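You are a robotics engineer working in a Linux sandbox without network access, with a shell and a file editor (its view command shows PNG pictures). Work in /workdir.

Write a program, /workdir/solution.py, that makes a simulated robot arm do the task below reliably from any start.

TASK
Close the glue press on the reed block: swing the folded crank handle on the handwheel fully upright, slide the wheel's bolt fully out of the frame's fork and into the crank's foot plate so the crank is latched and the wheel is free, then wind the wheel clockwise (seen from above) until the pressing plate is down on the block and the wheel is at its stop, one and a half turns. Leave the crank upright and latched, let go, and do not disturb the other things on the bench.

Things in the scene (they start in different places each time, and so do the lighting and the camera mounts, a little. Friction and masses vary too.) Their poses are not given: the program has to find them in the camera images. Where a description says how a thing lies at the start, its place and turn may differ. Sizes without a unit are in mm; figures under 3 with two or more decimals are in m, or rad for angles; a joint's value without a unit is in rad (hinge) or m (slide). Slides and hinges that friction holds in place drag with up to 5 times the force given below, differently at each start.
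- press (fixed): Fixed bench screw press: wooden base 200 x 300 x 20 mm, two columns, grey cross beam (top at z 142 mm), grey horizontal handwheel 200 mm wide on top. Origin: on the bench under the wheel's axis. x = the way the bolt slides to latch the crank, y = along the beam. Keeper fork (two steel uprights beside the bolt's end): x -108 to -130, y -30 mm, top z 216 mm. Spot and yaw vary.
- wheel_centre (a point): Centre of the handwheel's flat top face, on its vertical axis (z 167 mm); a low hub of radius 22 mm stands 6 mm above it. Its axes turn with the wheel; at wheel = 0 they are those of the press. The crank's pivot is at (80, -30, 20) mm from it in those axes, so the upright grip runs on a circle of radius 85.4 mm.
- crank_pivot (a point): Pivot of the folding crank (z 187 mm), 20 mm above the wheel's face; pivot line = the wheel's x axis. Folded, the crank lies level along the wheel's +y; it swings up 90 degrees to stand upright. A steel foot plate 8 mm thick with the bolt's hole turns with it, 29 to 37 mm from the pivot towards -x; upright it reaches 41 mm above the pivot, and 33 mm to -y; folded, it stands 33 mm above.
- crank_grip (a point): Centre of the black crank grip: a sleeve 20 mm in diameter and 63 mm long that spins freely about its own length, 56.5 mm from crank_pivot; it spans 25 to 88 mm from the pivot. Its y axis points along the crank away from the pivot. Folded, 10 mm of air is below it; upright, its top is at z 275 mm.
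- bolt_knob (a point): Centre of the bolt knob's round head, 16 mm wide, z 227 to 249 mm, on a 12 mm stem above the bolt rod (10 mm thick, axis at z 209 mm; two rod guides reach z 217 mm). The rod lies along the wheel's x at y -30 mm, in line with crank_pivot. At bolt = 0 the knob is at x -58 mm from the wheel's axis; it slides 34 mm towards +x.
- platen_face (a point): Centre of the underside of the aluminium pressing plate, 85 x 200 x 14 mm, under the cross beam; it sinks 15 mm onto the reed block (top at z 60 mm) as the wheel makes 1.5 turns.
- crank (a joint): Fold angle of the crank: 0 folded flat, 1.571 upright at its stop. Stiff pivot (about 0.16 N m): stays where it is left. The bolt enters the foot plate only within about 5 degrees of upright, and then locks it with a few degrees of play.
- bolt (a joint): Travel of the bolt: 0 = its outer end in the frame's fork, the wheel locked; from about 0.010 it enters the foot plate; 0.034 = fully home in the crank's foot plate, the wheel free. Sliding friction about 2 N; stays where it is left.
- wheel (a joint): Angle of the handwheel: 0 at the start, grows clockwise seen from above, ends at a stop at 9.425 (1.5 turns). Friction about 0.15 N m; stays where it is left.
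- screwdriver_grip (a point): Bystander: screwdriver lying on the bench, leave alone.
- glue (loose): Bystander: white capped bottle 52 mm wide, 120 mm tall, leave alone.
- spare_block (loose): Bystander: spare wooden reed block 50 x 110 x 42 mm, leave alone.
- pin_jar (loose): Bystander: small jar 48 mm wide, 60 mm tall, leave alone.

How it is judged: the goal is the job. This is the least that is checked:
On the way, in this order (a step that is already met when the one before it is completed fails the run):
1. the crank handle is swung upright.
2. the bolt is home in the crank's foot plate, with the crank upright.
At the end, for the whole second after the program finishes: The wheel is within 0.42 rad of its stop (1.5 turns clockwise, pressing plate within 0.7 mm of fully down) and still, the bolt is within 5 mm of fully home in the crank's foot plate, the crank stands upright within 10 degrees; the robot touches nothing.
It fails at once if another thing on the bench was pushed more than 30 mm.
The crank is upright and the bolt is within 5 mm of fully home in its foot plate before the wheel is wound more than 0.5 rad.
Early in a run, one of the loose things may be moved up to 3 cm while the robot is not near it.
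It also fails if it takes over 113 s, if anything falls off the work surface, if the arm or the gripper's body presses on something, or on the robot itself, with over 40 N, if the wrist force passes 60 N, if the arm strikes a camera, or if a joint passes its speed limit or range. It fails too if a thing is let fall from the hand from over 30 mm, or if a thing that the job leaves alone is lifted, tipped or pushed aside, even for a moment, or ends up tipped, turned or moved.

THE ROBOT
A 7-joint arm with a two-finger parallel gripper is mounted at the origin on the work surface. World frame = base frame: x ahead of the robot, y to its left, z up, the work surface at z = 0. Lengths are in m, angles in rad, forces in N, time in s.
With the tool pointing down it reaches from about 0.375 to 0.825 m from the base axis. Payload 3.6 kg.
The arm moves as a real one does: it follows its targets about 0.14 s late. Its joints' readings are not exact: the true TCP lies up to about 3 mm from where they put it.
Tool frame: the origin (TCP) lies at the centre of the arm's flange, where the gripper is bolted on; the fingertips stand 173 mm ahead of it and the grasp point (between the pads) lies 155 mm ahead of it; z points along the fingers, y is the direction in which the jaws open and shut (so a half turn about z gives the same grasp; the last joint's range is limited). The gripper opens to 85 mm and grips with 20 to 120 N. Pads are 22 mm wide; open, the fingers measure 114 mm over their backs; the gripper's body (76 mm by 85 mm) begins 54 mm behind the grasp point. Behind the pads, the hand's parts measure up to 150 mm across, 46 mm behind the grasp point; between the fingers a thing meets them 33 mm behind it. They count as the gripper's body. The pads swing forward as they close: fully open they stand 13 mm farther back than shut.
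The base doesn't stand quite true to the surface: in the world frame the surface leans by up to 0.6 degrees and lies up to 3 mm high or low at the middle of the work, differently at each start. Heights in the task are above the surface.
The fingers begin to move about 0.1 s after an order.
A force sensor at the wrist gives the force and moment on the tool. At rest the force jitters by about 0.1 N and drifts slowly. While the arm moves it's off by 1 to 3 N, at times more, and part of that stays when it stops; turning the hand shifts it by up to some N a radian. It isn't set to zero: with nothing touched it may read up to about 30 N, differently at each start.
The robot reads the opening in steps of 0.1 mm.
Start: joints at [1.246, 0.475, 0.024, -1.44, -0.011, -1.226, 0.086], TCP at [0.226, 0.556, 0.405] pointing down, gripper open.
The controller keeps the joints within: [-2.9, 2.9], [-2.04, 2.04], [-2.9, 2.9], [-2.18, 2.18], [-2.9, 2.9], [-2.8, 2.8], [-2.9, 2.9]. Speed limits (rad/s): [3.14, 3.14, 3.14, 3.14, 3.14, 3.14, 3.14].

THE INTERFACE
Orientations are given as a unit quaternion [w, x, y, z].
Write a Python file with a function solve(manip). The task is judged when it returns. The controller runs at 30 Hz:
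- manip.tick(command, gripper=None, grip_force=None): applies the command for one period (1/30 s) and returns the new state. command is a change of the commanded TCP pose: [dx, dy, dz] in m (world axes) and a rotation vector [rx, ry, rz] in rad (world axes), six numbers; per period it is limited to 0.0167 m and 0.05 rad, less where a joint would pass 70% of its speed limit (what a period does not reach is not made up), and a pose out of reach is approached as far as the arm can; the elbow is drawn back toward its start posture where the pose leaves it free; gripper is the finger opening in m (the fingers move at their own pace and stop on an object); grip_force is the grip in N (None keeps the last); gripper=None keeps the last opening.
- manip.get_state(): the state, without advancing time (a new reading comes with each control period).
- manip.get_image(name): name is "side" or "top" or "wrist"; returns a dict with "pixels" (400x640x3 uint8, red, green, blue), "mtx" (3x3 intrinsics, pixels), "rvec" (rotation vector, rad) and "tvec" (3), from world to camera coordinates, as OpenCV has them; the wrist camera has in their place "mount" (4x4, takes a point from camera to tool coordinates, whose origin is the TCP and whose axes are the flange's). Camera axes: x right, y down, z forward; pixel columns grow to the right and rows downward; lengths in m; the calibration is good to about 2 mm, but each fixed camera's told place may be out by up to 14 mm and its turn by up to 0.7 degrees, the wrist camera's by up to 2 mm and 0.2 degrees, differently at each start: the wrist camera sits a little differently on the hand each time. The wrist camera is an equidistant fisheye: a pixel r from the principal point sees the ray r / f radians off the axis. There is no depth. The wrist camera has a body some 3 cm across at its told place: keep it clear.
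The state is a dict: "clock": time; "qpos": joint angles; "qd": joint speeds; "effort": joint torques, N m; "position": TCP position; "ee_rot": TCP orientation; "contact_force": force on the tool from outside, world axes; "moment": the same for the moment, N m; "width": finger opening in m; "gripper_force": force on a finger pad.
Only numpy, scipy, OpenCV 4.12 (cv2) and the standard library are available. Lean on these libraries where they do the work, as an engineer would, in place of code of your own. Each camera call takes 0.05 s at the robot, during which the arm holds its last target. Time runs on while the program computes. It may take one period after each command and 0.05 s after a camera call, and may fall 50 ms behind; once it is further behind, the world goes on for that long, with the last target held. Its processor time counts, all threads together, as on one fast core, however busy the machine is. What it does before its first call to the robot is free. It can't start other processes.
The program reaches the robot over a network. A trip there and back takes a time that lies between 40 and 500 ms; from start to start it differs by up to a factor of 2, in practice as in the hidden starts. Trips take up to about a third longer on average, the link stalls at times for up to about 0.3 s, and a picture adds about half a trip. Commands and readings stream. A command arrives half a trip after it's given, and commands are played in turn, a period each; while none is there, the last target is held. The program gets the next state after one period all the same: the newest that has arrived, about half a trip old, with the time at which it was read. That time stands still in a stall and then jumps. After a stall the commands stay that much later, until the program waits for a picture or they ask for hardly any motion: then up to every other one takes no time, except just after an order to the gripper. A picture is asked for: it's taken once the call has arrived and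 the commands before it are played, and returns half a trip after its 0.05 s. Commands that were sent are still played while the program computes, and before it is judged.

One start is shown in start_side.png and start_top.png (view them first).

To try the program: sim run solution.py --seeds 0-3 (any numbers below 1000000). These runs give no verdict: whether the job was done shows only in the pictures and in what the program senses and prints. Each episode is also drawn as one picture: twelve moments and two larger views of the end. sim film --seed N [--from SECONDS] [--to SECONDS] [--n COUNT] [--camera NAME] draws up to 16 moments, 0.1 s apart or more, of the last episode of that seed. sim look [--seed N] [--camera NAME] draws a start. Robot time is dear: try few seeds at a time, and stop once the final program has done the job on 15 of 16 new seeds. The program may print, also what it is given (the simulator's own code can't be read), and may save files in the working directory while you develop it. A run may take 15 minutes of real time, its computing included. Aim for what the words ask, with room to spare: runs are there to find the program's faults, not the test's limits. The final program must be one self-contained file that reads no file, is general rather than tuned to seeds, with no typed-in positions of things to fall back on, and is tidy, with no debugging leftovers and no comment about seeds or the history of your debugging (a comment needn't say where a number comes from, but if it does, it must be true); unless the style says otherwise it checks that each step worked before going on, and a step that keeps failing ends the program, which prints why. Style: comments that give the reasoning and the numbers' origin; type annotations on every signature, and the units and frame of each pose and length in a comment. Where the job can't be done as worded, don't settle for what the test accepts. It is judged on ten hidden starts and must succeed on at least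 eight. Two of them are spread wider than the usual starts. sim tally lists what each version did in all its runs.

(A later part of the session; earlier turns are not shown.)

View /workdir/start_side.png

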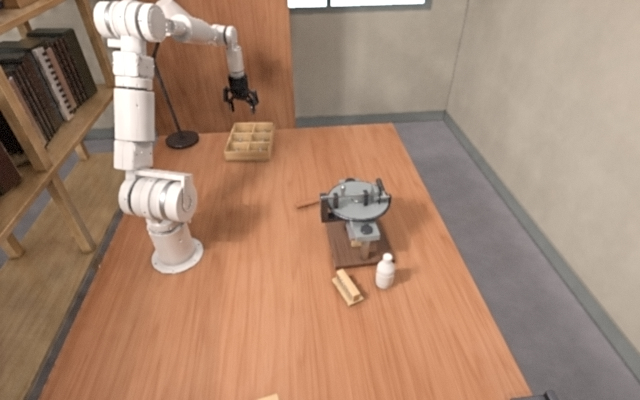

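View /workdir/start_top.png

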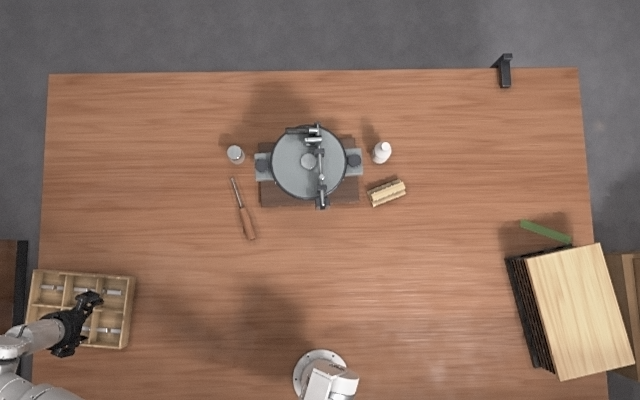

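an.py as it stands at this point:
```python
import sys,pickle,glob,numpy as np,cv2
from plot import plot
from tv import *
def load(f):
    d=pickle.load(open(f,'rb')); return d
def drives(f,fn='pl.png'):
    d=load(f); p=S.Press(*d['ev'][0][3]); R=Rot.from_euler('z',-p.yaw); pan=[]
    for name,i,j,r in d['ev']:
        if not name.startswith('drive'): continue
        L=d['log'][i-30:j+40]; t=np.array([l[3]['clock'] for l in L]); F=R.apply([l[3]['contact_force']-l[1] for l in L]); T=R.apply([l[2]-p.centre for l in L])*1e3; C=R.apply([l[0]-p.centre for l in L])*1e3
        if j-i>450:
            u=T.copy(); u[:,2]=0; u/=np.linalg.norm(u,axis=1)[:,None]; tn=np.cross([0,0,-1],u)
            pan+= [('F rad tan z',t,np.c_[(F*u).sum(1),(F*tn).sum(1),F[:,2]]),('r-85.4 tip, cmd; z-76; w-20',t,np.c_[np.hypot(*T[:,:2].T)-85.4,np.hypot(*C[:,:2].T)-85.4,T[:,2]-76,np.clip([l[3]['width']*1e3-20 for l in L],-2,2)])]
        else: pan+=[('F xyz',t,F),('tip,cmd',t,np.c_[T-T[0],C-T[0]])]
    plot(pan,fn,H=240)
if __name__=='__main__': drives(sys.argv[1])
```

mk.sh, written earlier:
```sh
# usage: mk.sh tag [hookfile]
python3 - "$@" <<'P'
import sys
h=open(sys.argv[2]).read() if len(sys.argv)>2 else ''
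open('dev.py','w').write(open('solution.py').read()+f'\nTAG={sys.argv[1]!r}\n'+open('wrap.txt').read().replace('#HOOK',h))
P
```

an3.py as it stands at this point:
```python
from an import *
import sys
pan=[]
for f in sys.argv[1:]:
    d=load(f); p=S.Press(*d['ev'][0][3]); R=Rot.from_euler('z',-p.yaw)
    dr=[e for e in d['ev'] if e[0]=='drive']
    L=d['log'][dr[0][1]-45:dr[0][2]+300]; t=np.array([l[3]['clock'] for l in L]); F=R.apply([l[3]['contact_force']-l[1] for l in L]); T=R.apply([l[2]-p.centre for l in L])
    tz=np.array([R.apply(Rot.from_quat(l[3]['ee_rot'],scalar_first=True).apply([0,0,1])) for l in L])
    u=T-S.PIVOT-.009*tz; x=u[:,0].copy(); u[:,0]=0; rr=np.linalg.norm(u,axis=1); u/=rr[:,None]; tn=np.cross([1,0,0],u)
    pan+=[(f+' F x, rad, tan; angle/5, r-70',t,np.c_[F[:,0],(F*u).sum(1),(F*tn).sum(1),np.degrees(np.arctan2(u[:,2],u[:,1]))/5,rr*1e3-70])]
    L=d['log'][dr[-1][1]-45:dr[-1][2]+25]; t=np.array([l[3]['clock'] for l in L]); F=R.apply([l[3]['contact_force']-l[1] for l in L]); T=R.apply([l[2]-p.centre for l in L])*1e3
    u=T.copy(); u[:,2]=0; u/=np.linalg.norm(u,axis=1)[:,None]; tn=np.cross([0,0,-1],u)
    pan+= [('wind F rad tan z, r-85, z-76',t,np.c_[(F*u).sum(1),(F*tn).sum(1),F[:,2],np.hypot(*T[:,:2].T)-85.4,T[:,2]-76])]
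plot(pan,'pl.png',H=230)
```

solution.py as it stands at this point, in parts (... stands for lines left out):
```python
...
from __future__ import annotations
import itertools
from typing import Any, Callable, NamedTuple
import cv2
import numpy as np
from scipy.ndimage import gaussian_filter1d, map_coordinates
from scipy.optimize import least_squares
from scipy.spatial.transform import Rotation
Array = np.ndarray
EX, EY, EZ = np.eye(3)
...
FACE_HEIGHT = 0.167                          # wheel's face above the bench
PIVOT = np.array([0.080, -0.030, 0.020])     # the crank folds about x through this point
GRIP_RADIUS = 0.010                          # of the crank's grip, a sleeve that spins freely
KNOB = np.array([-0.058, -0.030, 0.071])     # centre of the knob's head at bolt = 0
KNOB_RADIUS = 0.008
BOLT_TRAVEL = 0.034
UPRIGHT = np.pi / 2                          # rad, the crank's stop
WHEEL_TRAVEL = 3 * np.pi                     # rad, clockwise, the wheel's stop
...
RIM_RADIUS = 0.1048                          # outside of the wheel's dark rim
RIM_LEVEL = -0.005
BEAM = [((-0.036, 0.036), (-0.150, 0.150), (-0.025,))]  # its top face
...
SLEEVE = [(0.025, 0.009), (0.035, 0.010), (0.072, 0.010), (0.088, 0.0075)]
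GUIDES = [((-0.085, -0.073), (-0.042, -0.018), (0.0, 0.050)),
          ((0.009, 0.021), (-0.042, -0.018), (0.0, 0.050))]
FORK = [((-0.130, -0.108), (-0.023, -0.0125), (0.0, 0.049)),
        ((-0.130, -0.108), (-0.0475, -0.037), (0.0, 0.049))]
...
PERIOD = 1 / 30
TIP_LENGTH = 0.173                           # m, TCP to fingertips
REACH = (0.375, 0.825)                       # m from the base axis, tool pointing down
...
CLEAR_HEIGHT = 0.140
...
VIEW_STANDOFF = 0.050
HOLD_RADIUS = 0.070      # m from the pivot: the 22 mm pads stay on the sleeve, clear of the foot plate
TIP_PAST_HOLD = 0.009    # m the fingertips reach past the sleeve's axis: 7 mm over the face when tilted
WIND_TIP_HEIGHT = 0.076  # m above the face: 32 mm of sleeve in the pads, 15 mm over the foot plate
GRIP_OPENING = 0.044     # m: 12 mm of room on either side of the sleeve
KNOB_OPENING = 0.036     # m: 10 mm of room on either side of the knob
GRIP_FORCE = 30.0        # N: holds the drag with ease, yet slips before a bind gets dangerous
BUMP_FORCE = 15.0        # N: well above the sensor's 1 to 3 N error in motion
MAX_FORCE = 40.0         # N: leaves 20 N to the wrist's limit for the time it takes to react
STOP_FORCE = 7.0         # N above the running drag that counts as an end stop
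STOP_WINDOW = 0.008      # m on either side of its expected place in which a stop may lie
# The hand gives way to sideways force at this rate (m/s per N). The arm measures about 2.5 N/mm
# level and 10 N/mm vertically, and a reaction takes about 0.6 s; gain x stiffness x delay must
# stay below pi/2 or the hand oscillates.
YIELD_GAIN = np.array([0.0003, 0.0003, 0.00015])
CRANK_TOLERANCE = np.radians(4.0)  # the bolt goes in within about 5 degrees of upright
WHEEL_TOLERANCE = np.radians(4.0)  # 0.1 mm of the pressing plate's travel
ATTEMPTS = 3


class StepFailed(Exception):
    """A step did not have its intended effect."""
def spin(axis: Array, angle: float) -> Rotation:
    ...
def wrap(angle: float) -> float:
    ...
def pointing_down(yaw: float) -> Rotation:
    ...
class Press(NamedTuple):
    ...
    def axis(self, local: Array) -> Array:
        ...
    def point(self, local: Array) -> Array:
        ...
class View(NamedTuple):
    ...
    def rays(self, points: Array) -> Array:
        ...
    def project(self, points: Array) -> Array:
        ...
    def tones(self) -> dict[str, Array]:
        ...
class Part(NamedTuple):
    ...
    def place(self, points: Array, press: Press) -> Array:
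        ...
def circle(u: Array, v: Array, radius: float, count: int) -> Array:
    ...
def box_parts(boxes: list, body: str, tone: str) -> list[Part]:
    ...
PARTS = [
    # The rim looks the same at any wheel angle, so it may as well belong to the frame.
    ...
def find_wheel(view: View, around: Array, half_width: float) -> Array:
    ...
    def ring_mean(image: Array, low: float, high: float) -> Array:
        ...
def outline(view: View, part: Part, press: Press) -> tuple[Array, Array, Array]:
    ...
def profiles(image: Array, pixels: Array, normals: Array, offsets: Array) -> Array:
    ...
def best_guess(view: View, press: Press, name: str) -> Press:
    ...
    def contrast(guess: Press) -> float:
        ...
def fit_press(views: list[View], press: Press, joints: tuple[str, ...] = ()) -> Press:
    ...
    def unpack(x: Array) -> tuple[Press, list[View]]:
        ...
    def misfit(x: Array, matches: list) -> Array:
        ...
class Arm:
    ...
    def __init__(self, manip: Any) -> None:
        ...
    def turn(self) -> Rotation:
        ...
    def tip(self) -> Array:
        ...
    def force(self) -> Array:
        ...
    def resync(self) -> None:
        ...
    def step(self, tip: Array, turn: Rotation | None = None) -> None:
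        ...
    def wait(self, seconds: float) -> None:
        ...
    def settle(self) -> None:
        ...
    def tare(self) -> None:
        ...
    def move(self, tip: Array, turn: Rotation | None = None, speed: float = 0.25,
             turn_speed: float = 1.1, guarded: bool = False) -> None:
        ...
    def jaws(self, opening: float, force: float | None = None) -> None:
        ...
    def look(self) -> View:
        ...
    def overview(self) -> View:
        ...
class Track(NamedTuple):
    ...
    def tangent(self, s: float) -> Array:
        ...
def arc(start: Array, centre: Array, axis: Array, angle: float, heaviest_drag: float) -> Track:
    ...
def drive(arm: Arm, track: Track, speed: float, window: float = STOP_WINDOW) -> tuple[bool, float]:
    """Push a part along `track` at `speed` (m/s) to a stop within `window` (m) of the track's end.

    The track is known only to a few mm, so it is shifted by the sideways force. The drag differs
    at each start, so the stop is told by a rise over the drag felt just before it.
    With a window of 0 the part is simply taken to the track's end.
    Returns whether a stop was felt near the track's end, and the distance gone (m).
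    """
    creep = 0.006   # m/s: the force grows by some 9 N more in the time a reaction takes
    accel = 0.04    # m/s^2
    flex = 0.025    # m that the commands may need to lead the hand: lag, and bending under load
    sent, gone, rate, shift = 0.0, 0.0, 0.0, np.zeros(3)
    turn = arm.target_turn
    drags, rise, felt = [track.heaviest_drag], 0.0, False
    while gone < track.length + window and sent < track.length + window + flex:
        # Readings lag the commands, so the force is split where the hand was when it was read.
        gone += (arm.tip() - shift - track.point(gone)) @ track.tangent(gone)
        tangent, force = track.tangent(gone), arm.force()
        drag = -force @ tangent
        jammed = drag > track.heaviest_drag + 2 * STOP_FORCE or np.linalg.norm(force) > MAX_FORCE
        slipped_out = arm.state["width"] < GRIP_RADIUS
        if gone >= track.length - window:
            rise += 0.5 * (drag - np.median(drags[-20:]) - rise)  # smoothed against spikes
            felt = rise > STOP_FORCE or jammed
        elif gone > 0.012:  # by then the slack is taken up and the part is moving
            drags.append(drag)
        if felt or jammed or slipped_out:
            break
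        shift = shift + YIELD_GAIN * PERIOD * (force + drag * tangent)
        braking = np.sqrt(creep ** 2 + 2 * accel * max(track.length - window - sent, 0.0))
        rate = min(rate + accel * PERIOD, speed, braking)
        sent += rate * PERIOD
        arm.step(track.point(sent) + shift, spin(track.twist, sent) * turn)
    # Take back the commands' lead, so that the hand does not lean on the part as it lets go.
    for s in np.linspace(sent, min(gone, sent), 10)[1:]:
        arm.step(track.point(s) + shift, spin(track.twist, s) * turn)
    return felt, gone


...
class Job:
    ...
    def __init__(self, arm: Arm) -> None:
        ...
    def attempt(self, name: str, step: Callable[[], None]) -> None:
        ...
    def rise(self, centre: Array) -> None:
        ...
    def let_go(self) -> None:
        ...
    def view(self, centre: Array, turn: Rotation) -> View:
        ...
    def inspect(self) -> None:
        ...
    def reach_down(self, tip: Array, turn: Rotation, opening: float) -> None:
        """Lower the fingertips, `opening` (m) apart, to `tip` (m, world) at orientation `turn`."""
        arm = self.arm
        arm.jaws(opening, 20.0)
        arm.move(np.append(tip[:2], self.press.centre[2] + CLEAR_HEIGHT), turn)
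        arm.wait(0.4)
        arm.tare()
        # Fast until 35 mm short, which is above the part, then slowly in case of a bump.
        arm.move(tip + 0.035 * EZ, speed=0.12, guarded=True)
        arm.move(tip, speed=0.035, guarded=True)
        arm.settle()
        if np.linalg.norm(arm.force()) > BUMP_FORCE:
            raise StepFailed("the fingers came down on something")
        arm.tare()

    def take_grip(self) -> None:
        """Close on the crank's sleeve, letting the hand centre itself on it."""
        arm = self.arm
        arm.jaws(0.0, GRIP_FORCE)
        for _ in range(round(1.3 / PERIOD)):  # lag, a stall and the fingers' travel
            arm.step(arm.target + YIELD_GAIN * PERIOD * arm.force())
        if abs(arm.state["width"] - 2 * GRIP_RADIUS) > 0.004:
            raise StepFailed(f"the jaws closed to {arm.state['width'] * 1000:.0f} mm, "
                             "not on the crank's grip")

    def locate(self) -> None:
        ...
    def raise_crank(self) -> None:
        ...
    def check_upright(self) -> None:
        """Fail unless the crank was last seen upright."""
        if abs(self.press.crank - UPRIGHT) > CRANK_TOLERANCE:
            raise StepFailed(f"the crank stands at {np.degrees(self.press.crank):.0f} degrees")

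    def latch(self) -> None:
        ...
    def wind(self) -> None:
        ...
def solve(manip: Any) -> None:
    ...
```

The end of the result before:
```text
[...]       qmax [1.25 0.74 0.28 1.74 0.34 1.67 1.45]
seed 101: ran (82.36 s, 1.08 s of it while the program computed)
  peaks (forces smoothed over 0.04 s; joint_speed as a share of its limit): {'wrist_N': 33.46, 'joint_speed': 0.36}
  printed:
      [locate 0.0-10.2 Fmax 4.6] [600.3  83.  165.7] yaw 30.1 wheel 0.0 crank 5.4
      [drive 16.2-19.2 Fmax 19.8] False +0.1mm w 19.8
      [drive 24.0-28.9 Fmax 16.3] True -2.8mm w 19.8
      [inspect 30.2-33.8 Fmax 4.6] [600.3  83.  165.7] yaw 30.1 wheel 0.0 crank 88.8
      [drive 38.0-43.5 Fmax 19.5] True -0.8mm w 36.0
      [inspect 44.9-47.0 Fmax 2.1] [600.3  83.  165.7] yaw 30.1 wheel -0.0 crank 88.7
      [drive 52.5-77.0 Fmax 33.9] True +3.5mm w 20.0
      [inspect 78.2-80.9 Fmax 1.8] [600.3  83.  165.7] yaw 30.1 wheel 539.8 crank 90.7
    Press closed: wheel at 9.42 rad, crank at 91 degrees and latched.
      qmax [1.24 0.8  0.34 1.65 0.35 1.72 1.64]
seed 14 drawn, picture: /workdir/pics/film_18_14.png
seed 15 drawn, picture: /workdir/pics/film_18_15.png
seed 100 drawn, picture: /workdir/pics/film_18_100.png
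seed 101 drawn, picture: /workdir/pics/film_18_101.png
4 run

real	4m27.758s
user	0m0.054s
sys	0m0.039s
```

```bash
cd /workdir; sed -i 's/dr\[0\]\[2\]+300/dr[1][2]+25/' an3.py; python3 an3.py d/d_600* d/d_512* d/d_528*
```

View /workdir/pl.png

View /workdir/pics/film_18_101.png

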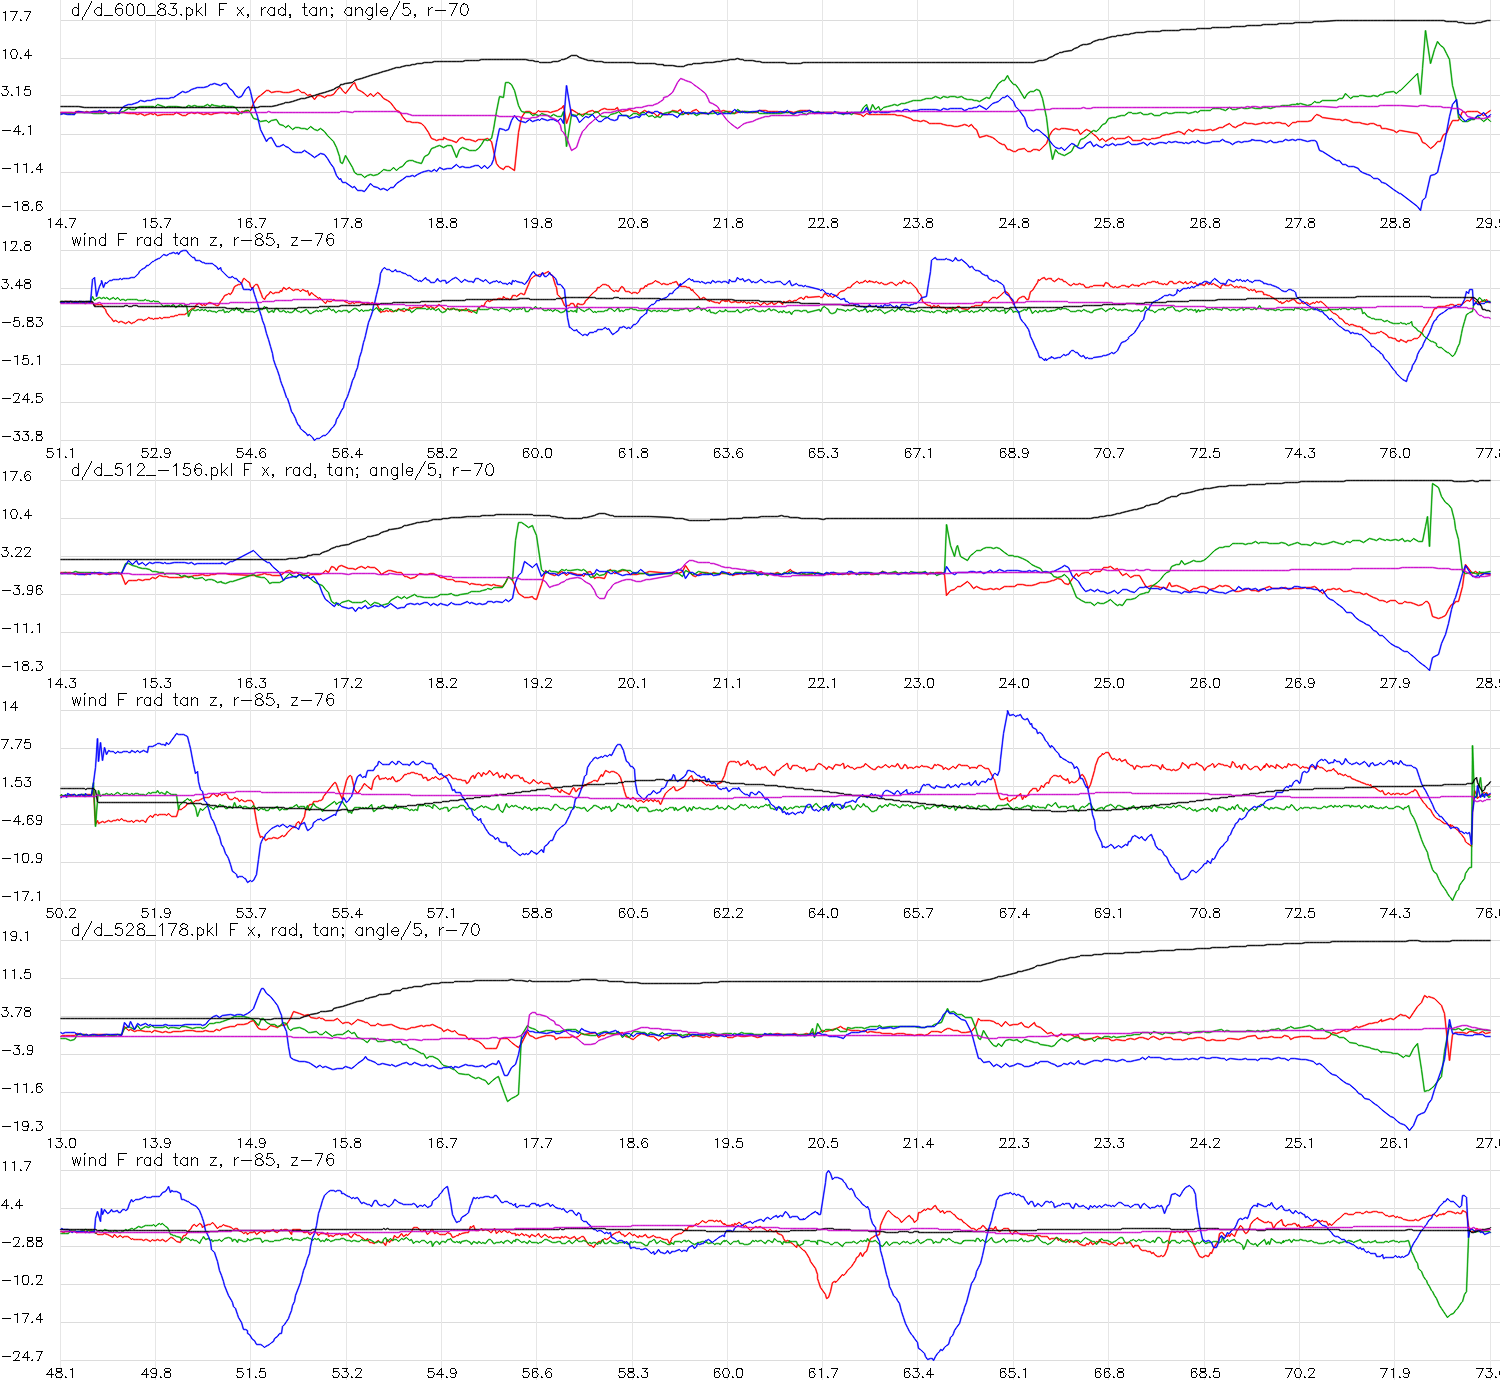

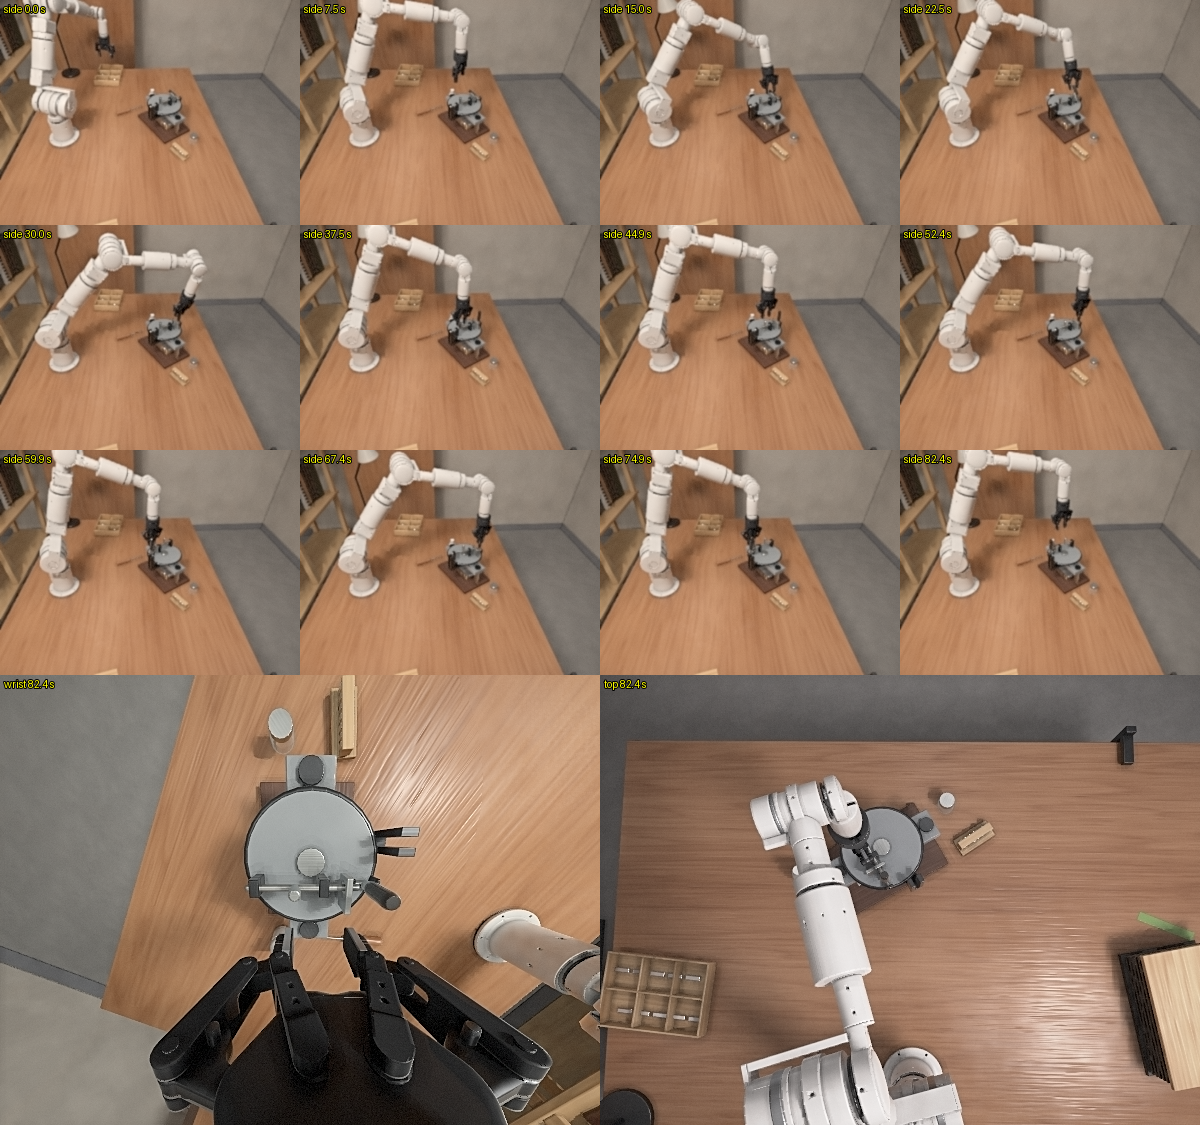

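```bash
cd /workdir; cat > an4.py <<'E'
from an import *
pan=[]
for f in sys.argv[1:]:
    d=load(f); dr=[e for e in d['ev'] if e[0]=='drive'][-1]
    L=d['log'][dr[1]-45:dr[2]+5]; t=np.array([l[3]['clock'] for l in L]); F=np.array([l[3]['contact_force']-l[1] for l in L]); T=np.array([l[2] for l in L])*1e3; C=np.array([l[0] for l in L])*1e3; qd=np.array([l[3]['qd'] for l in L])
    pan+=[(f+' Fz/5, cmd z, tip z, qd2*30, qd4*30',t,np.c_[F[:,2]/5,C[:,2]-C[0,2],T[:,2]-T[0,2],qd[:,1]*30,qd[:,3]*30])]
plot(pan,'pl.png',H=330)
E
python3 an4.py d/d_*
```

View /workdir/pl.png

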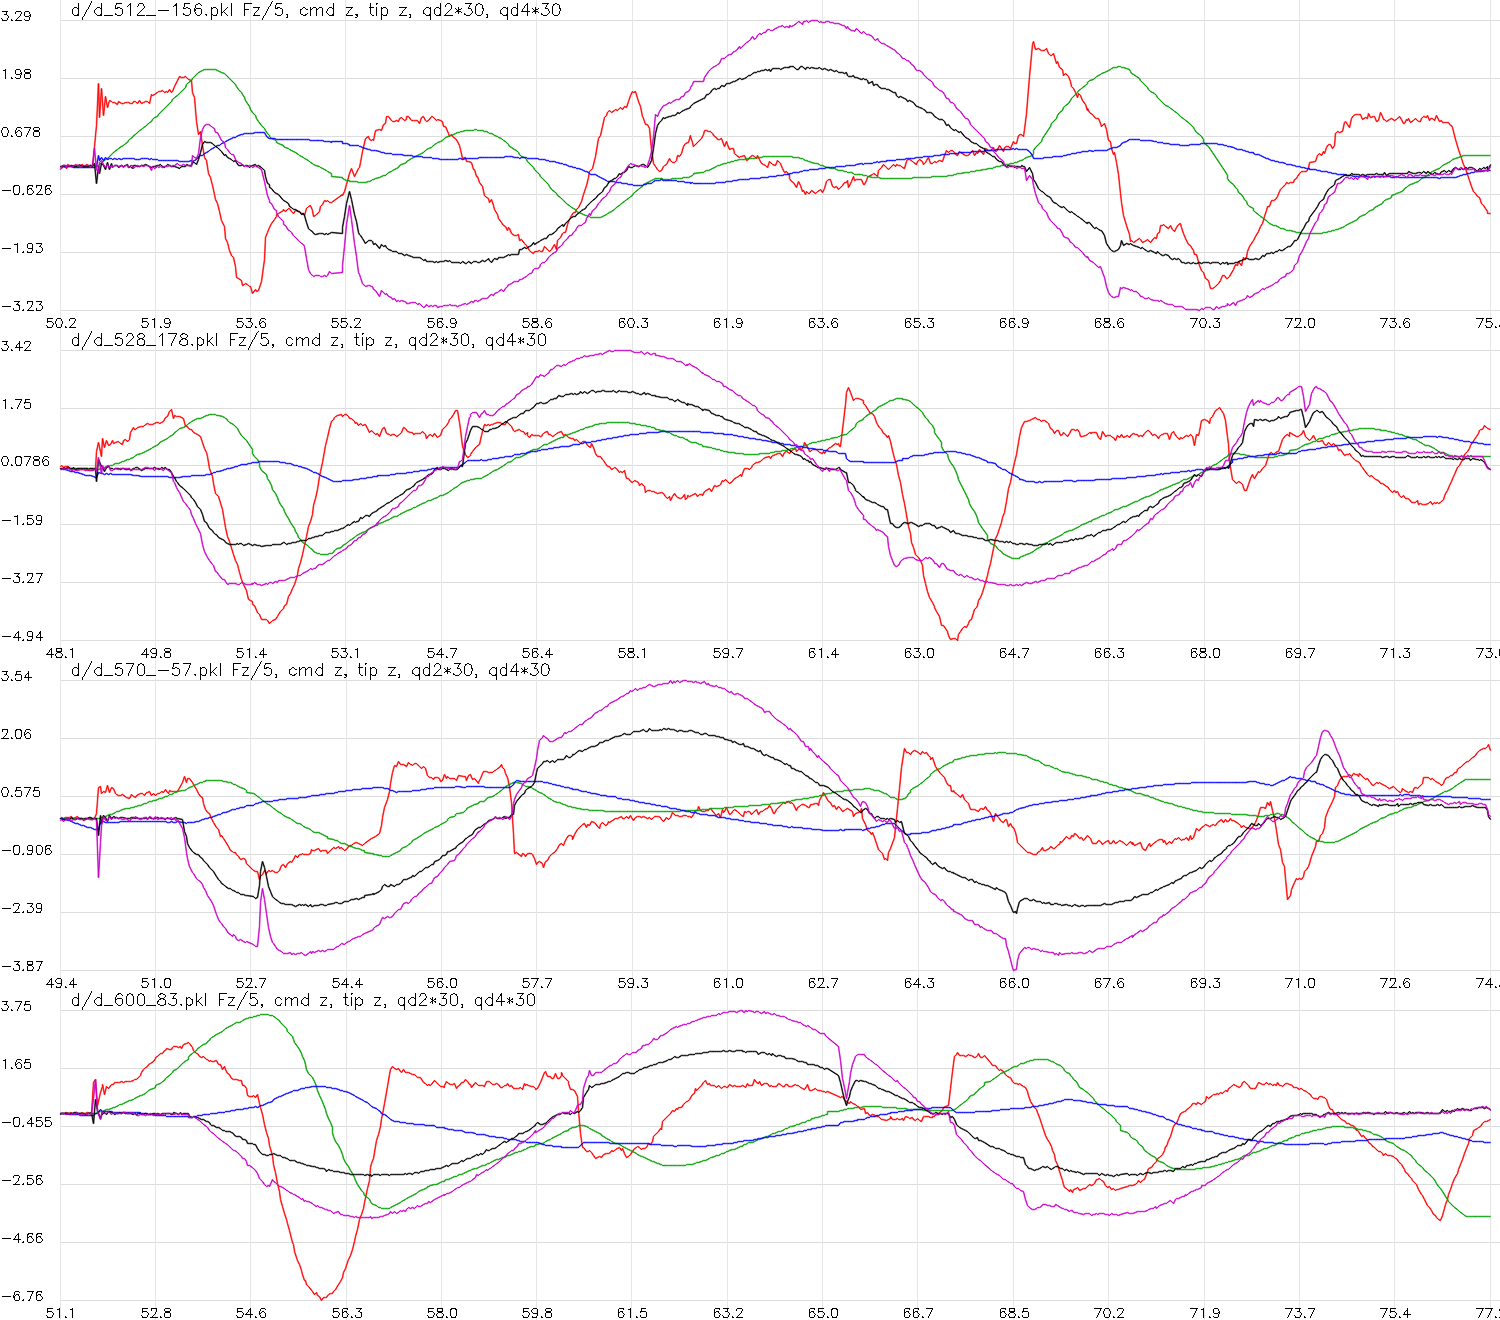

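```bash
cd /workdir; cat > ed.py <<'E'
s=open('solution.py').read()
def between(a,b,new):
    global s
    i=s.index(a); j=s.index(b,i) if b else len(s); s=s[:i]+new+s[j:]
def rep(a,b):
    global s
    assert s.count(a)==1,a; s=s.replace(a,b)
between("# The hand gives way","CRANK_TOLERANCE",'''# The hand gives way to sideways force at this rate (m/s per N; world x, y, z). The arm measures
# about 2.5 N/mm level and 9 N/mm vertically and a reaction takes about 0.6 s, so faster would
# oscillate. Vertically even this winds up against the joints' friction, so there the shift also
# decays (1/s), which makes it a spring of about 8 N/mm.
YIELD_GAIN = np.array([0.0003, 0.0003, 0.00015])
YIELD_DECAY = np.array([0.0, 0.0, 1.2])
''')
rep("shift = shift + YIELD_GAIN * PERIOD * (force + drag * tangent)","shift = shift + PERIOD * (YIELD_GAIN * (force + drag * tangent) - YIELD_DECAY * shift)")
rep('''        arm = self.arm
        arm.jaws(0.0, GRIP_FORCE)''','''        arm, across = self.arm, self.arm.target_turn.apply(EY)
        arm.jaws(0.0, GRIP_FORCE)''')
rep("arm.step(arm.target + YIELD_GAIN * PERIOD * arm.force())","arm.step(arm.target + PERIOD * YIELD_GAIN * (arm.force() @ across) * across)")
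open('solution.py','w').write(s)
E
python3 ed.py; sh mk.sh e; time sim run dev.py --seeds 101,15,102,103; python3 an4.py d/e_*
```

View /workdir/pl.png

```text
seed 101: ran (81.59 s, 1.03 s of it while the program computed)
  peaks (forces smoothed over 0.04 s; joint_speed as a share of its limit): {'wrist_N': 31.6, 'joint_speed': 0.36}
  printed:
      [locate 0.0-10.2 Fmax 4.6] [600.3  83.  165.7] yaw 30.1 wheel 0.0 crank 5.4
      [drive 16.2-19.3 Fmax 17.1] False +0.1mm w 19.8
      [drive 24.1-29.4 Fmax 18.7] True -2.3mm w 19.8
      [inspect 30.5-34.2 Fmax 3.2] [600.3  83.  165.7] yaw 30.1 wheel 0.3 crank 88.6
      [drive 38.3-43.9 Fmax 20.3] True -0.6mm w 36.0
      [inspect 45.2-47.4 Fmax 3.2] [600.3  83.  165.7] yaw 30.1 wheel -0.1 crank 88.6
      [drive 52.9-76.4 Fmax 29.6] True -0.3mm w 20.0
      [inspect 77.6-80.1 Fmax 3.2] [600.3  83.  165.7] yaw 30.1 wheel 539.8 crank 90.7
    Press closed: wheel at 9.42 rad, crank at 91 degrees and latched.
      qmax [1.24 0.81 0.35 1.65 0.35 1.73 1.64]
seed 15: ran (77.25 s, 0.97 s of it while the program computed)
  peaks (forces smoothed over 0.04 s; joint_speed as a share of its limit): {'wrist_N': 26.49, 'joint_speed': 0.38}
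  printed:
      [locate 0.0-8.6 Fmax 1.9] [528.4 177.8 166. ] yaw -28.2 wheel 0.0 crank 15.8
      [drive 14.5-17.1 Fmax 13.6] False +0.0mm w 19.7
      [drive 21.2-26.3 Fmax 17.4] True +5.5mm w 19.7
      [inspect 27.4-30.0 Fmax 6.0] [528.4 177.8 166. ] yaw -28.2 wheel 1.0 crank 90.9
      [drive 34.2-40.0 Fmax 23.3] True +0.4mm w 36.0
      [inspect 41.4-43.7 Fmax 1.6] [528.4 177.8 166. ] yaw -28.2 wheel 0.4 crank 90.6
      [drive 49.2-72.0 Fmax 19.9] True -2.5mm w 20.0
      [inspect 73.2-75.8 Fmax 3.7] [528.4 177.8 166. ] yaw -28.2 wheel 540.5 crank 89.2
    Press closed: wheel at 9.43 rad, crank at 89 degrees and latched.
      qmax [1.24 0.74 0.23 1.77 0.5  1.76 1.29]
seed 102: ran (81.63 s, 1.09 s of it while the program computed)
  peaks (forces smoothed over 0.04 s; joint_speed as a share of its limit): {'wrist_N': 24.06, 'joint_speed': 0.37}
  printed:
      [locate 0.0-10.5 Fmax 4.3] [579.3 -66.2 162.9] yaw -37.9 wheel 0.0 crank 3.0
      [drive 16.8-19.8 Fmax 11.4] False +0.1mm w 19.8
      [drive 24.3-29.5 Fmax 16.4] True +1.9mm w 19.8
      [inspect 30.6-33.8 Fmax 3.2] [579.3 -66.2 162.9] yaw -37.9 wheel 1.3 crank 90.7
      [drive 37.9-43.6 Fmax 23.2] True +0.9mm w 36.0
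      [inspect 45.0-47.5 Fmax 1.5] [579.3 -66.2 162.9] yaw -37.9 wheel 0.3 crank 90.6
      [drive 52.9-76.3 Fmax 18.6] True -0.1mm w 20.0
      [inspect 77.5-80.2 Fmax 2.7] [579.3 -66.2 162.9] yaw -37.9 wheel 540.6 crank 89.1
    Press closed: wheel at 9.44 rad, crank at 89 degrees and latched.
      qmax [1.24 0.82 0.25 1.71 0.5  1.78 1.49]
seed 103: ran (82.59 s, 1.05 s of it while the program computed)
  peaks (forces smoothed over 0.04 s; joint_speed as a share of its limit): {'wrist_N': 23.19, 'joint_speed': 0.34}
  printed:
      [locate 0.0-10.8 Fmax 3.7] [ 543.  -200.1  164.3] yaw -7.8 wheel 0.0 crank -0.2
      [drive 16.8-19.9 Fmax 18.6] False +0.0mm w 19.8
      [drive 25.3-30.6 Fmax 21.7] True +0.0mm w 19.8
      [inspect 31.8-34.7 Fmax 2.6] [ 543.  -200.1  164.3] yaw -7.8 wheel 0.9 crank 90.4
      [drive 38.8-44.0 Fmax 16.1] True -0.1mm w 36.0
      [inspect 45.4-47.7 Fmax 4.7] [ 543.  -200.1  164.3] yaw -7.8 wheel 0.0 crank 90.4
      [drive 53.3-77.2 Fmax 17.1] True +3.0mm w 20.0
      [inspect 78.4-81.2 Fmax 4.4] [ 543.  -200.1  164.3] yaw -7.8 wheel 540.2 crank 89.8
    Press closed: wheel at 9.43 rad, crank at 90 degrees and latched.
      qmax [1.24 0.71 0.32 1.72 0.37 1.61 1.81]
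seed 15 drawn, picture: /workdir/pics/film_22_15.png
seed 101 drawn, picture: /workdir/pics/film_22_101.png
seed 102 drawn, picture: /workdir/pics/film_22_102.png
seed 103 drawn, picture: /workdir/pics/film_22_103.png
4 run

real	4m19.623s
user	0m0.083s
sys	0m0.012s
```

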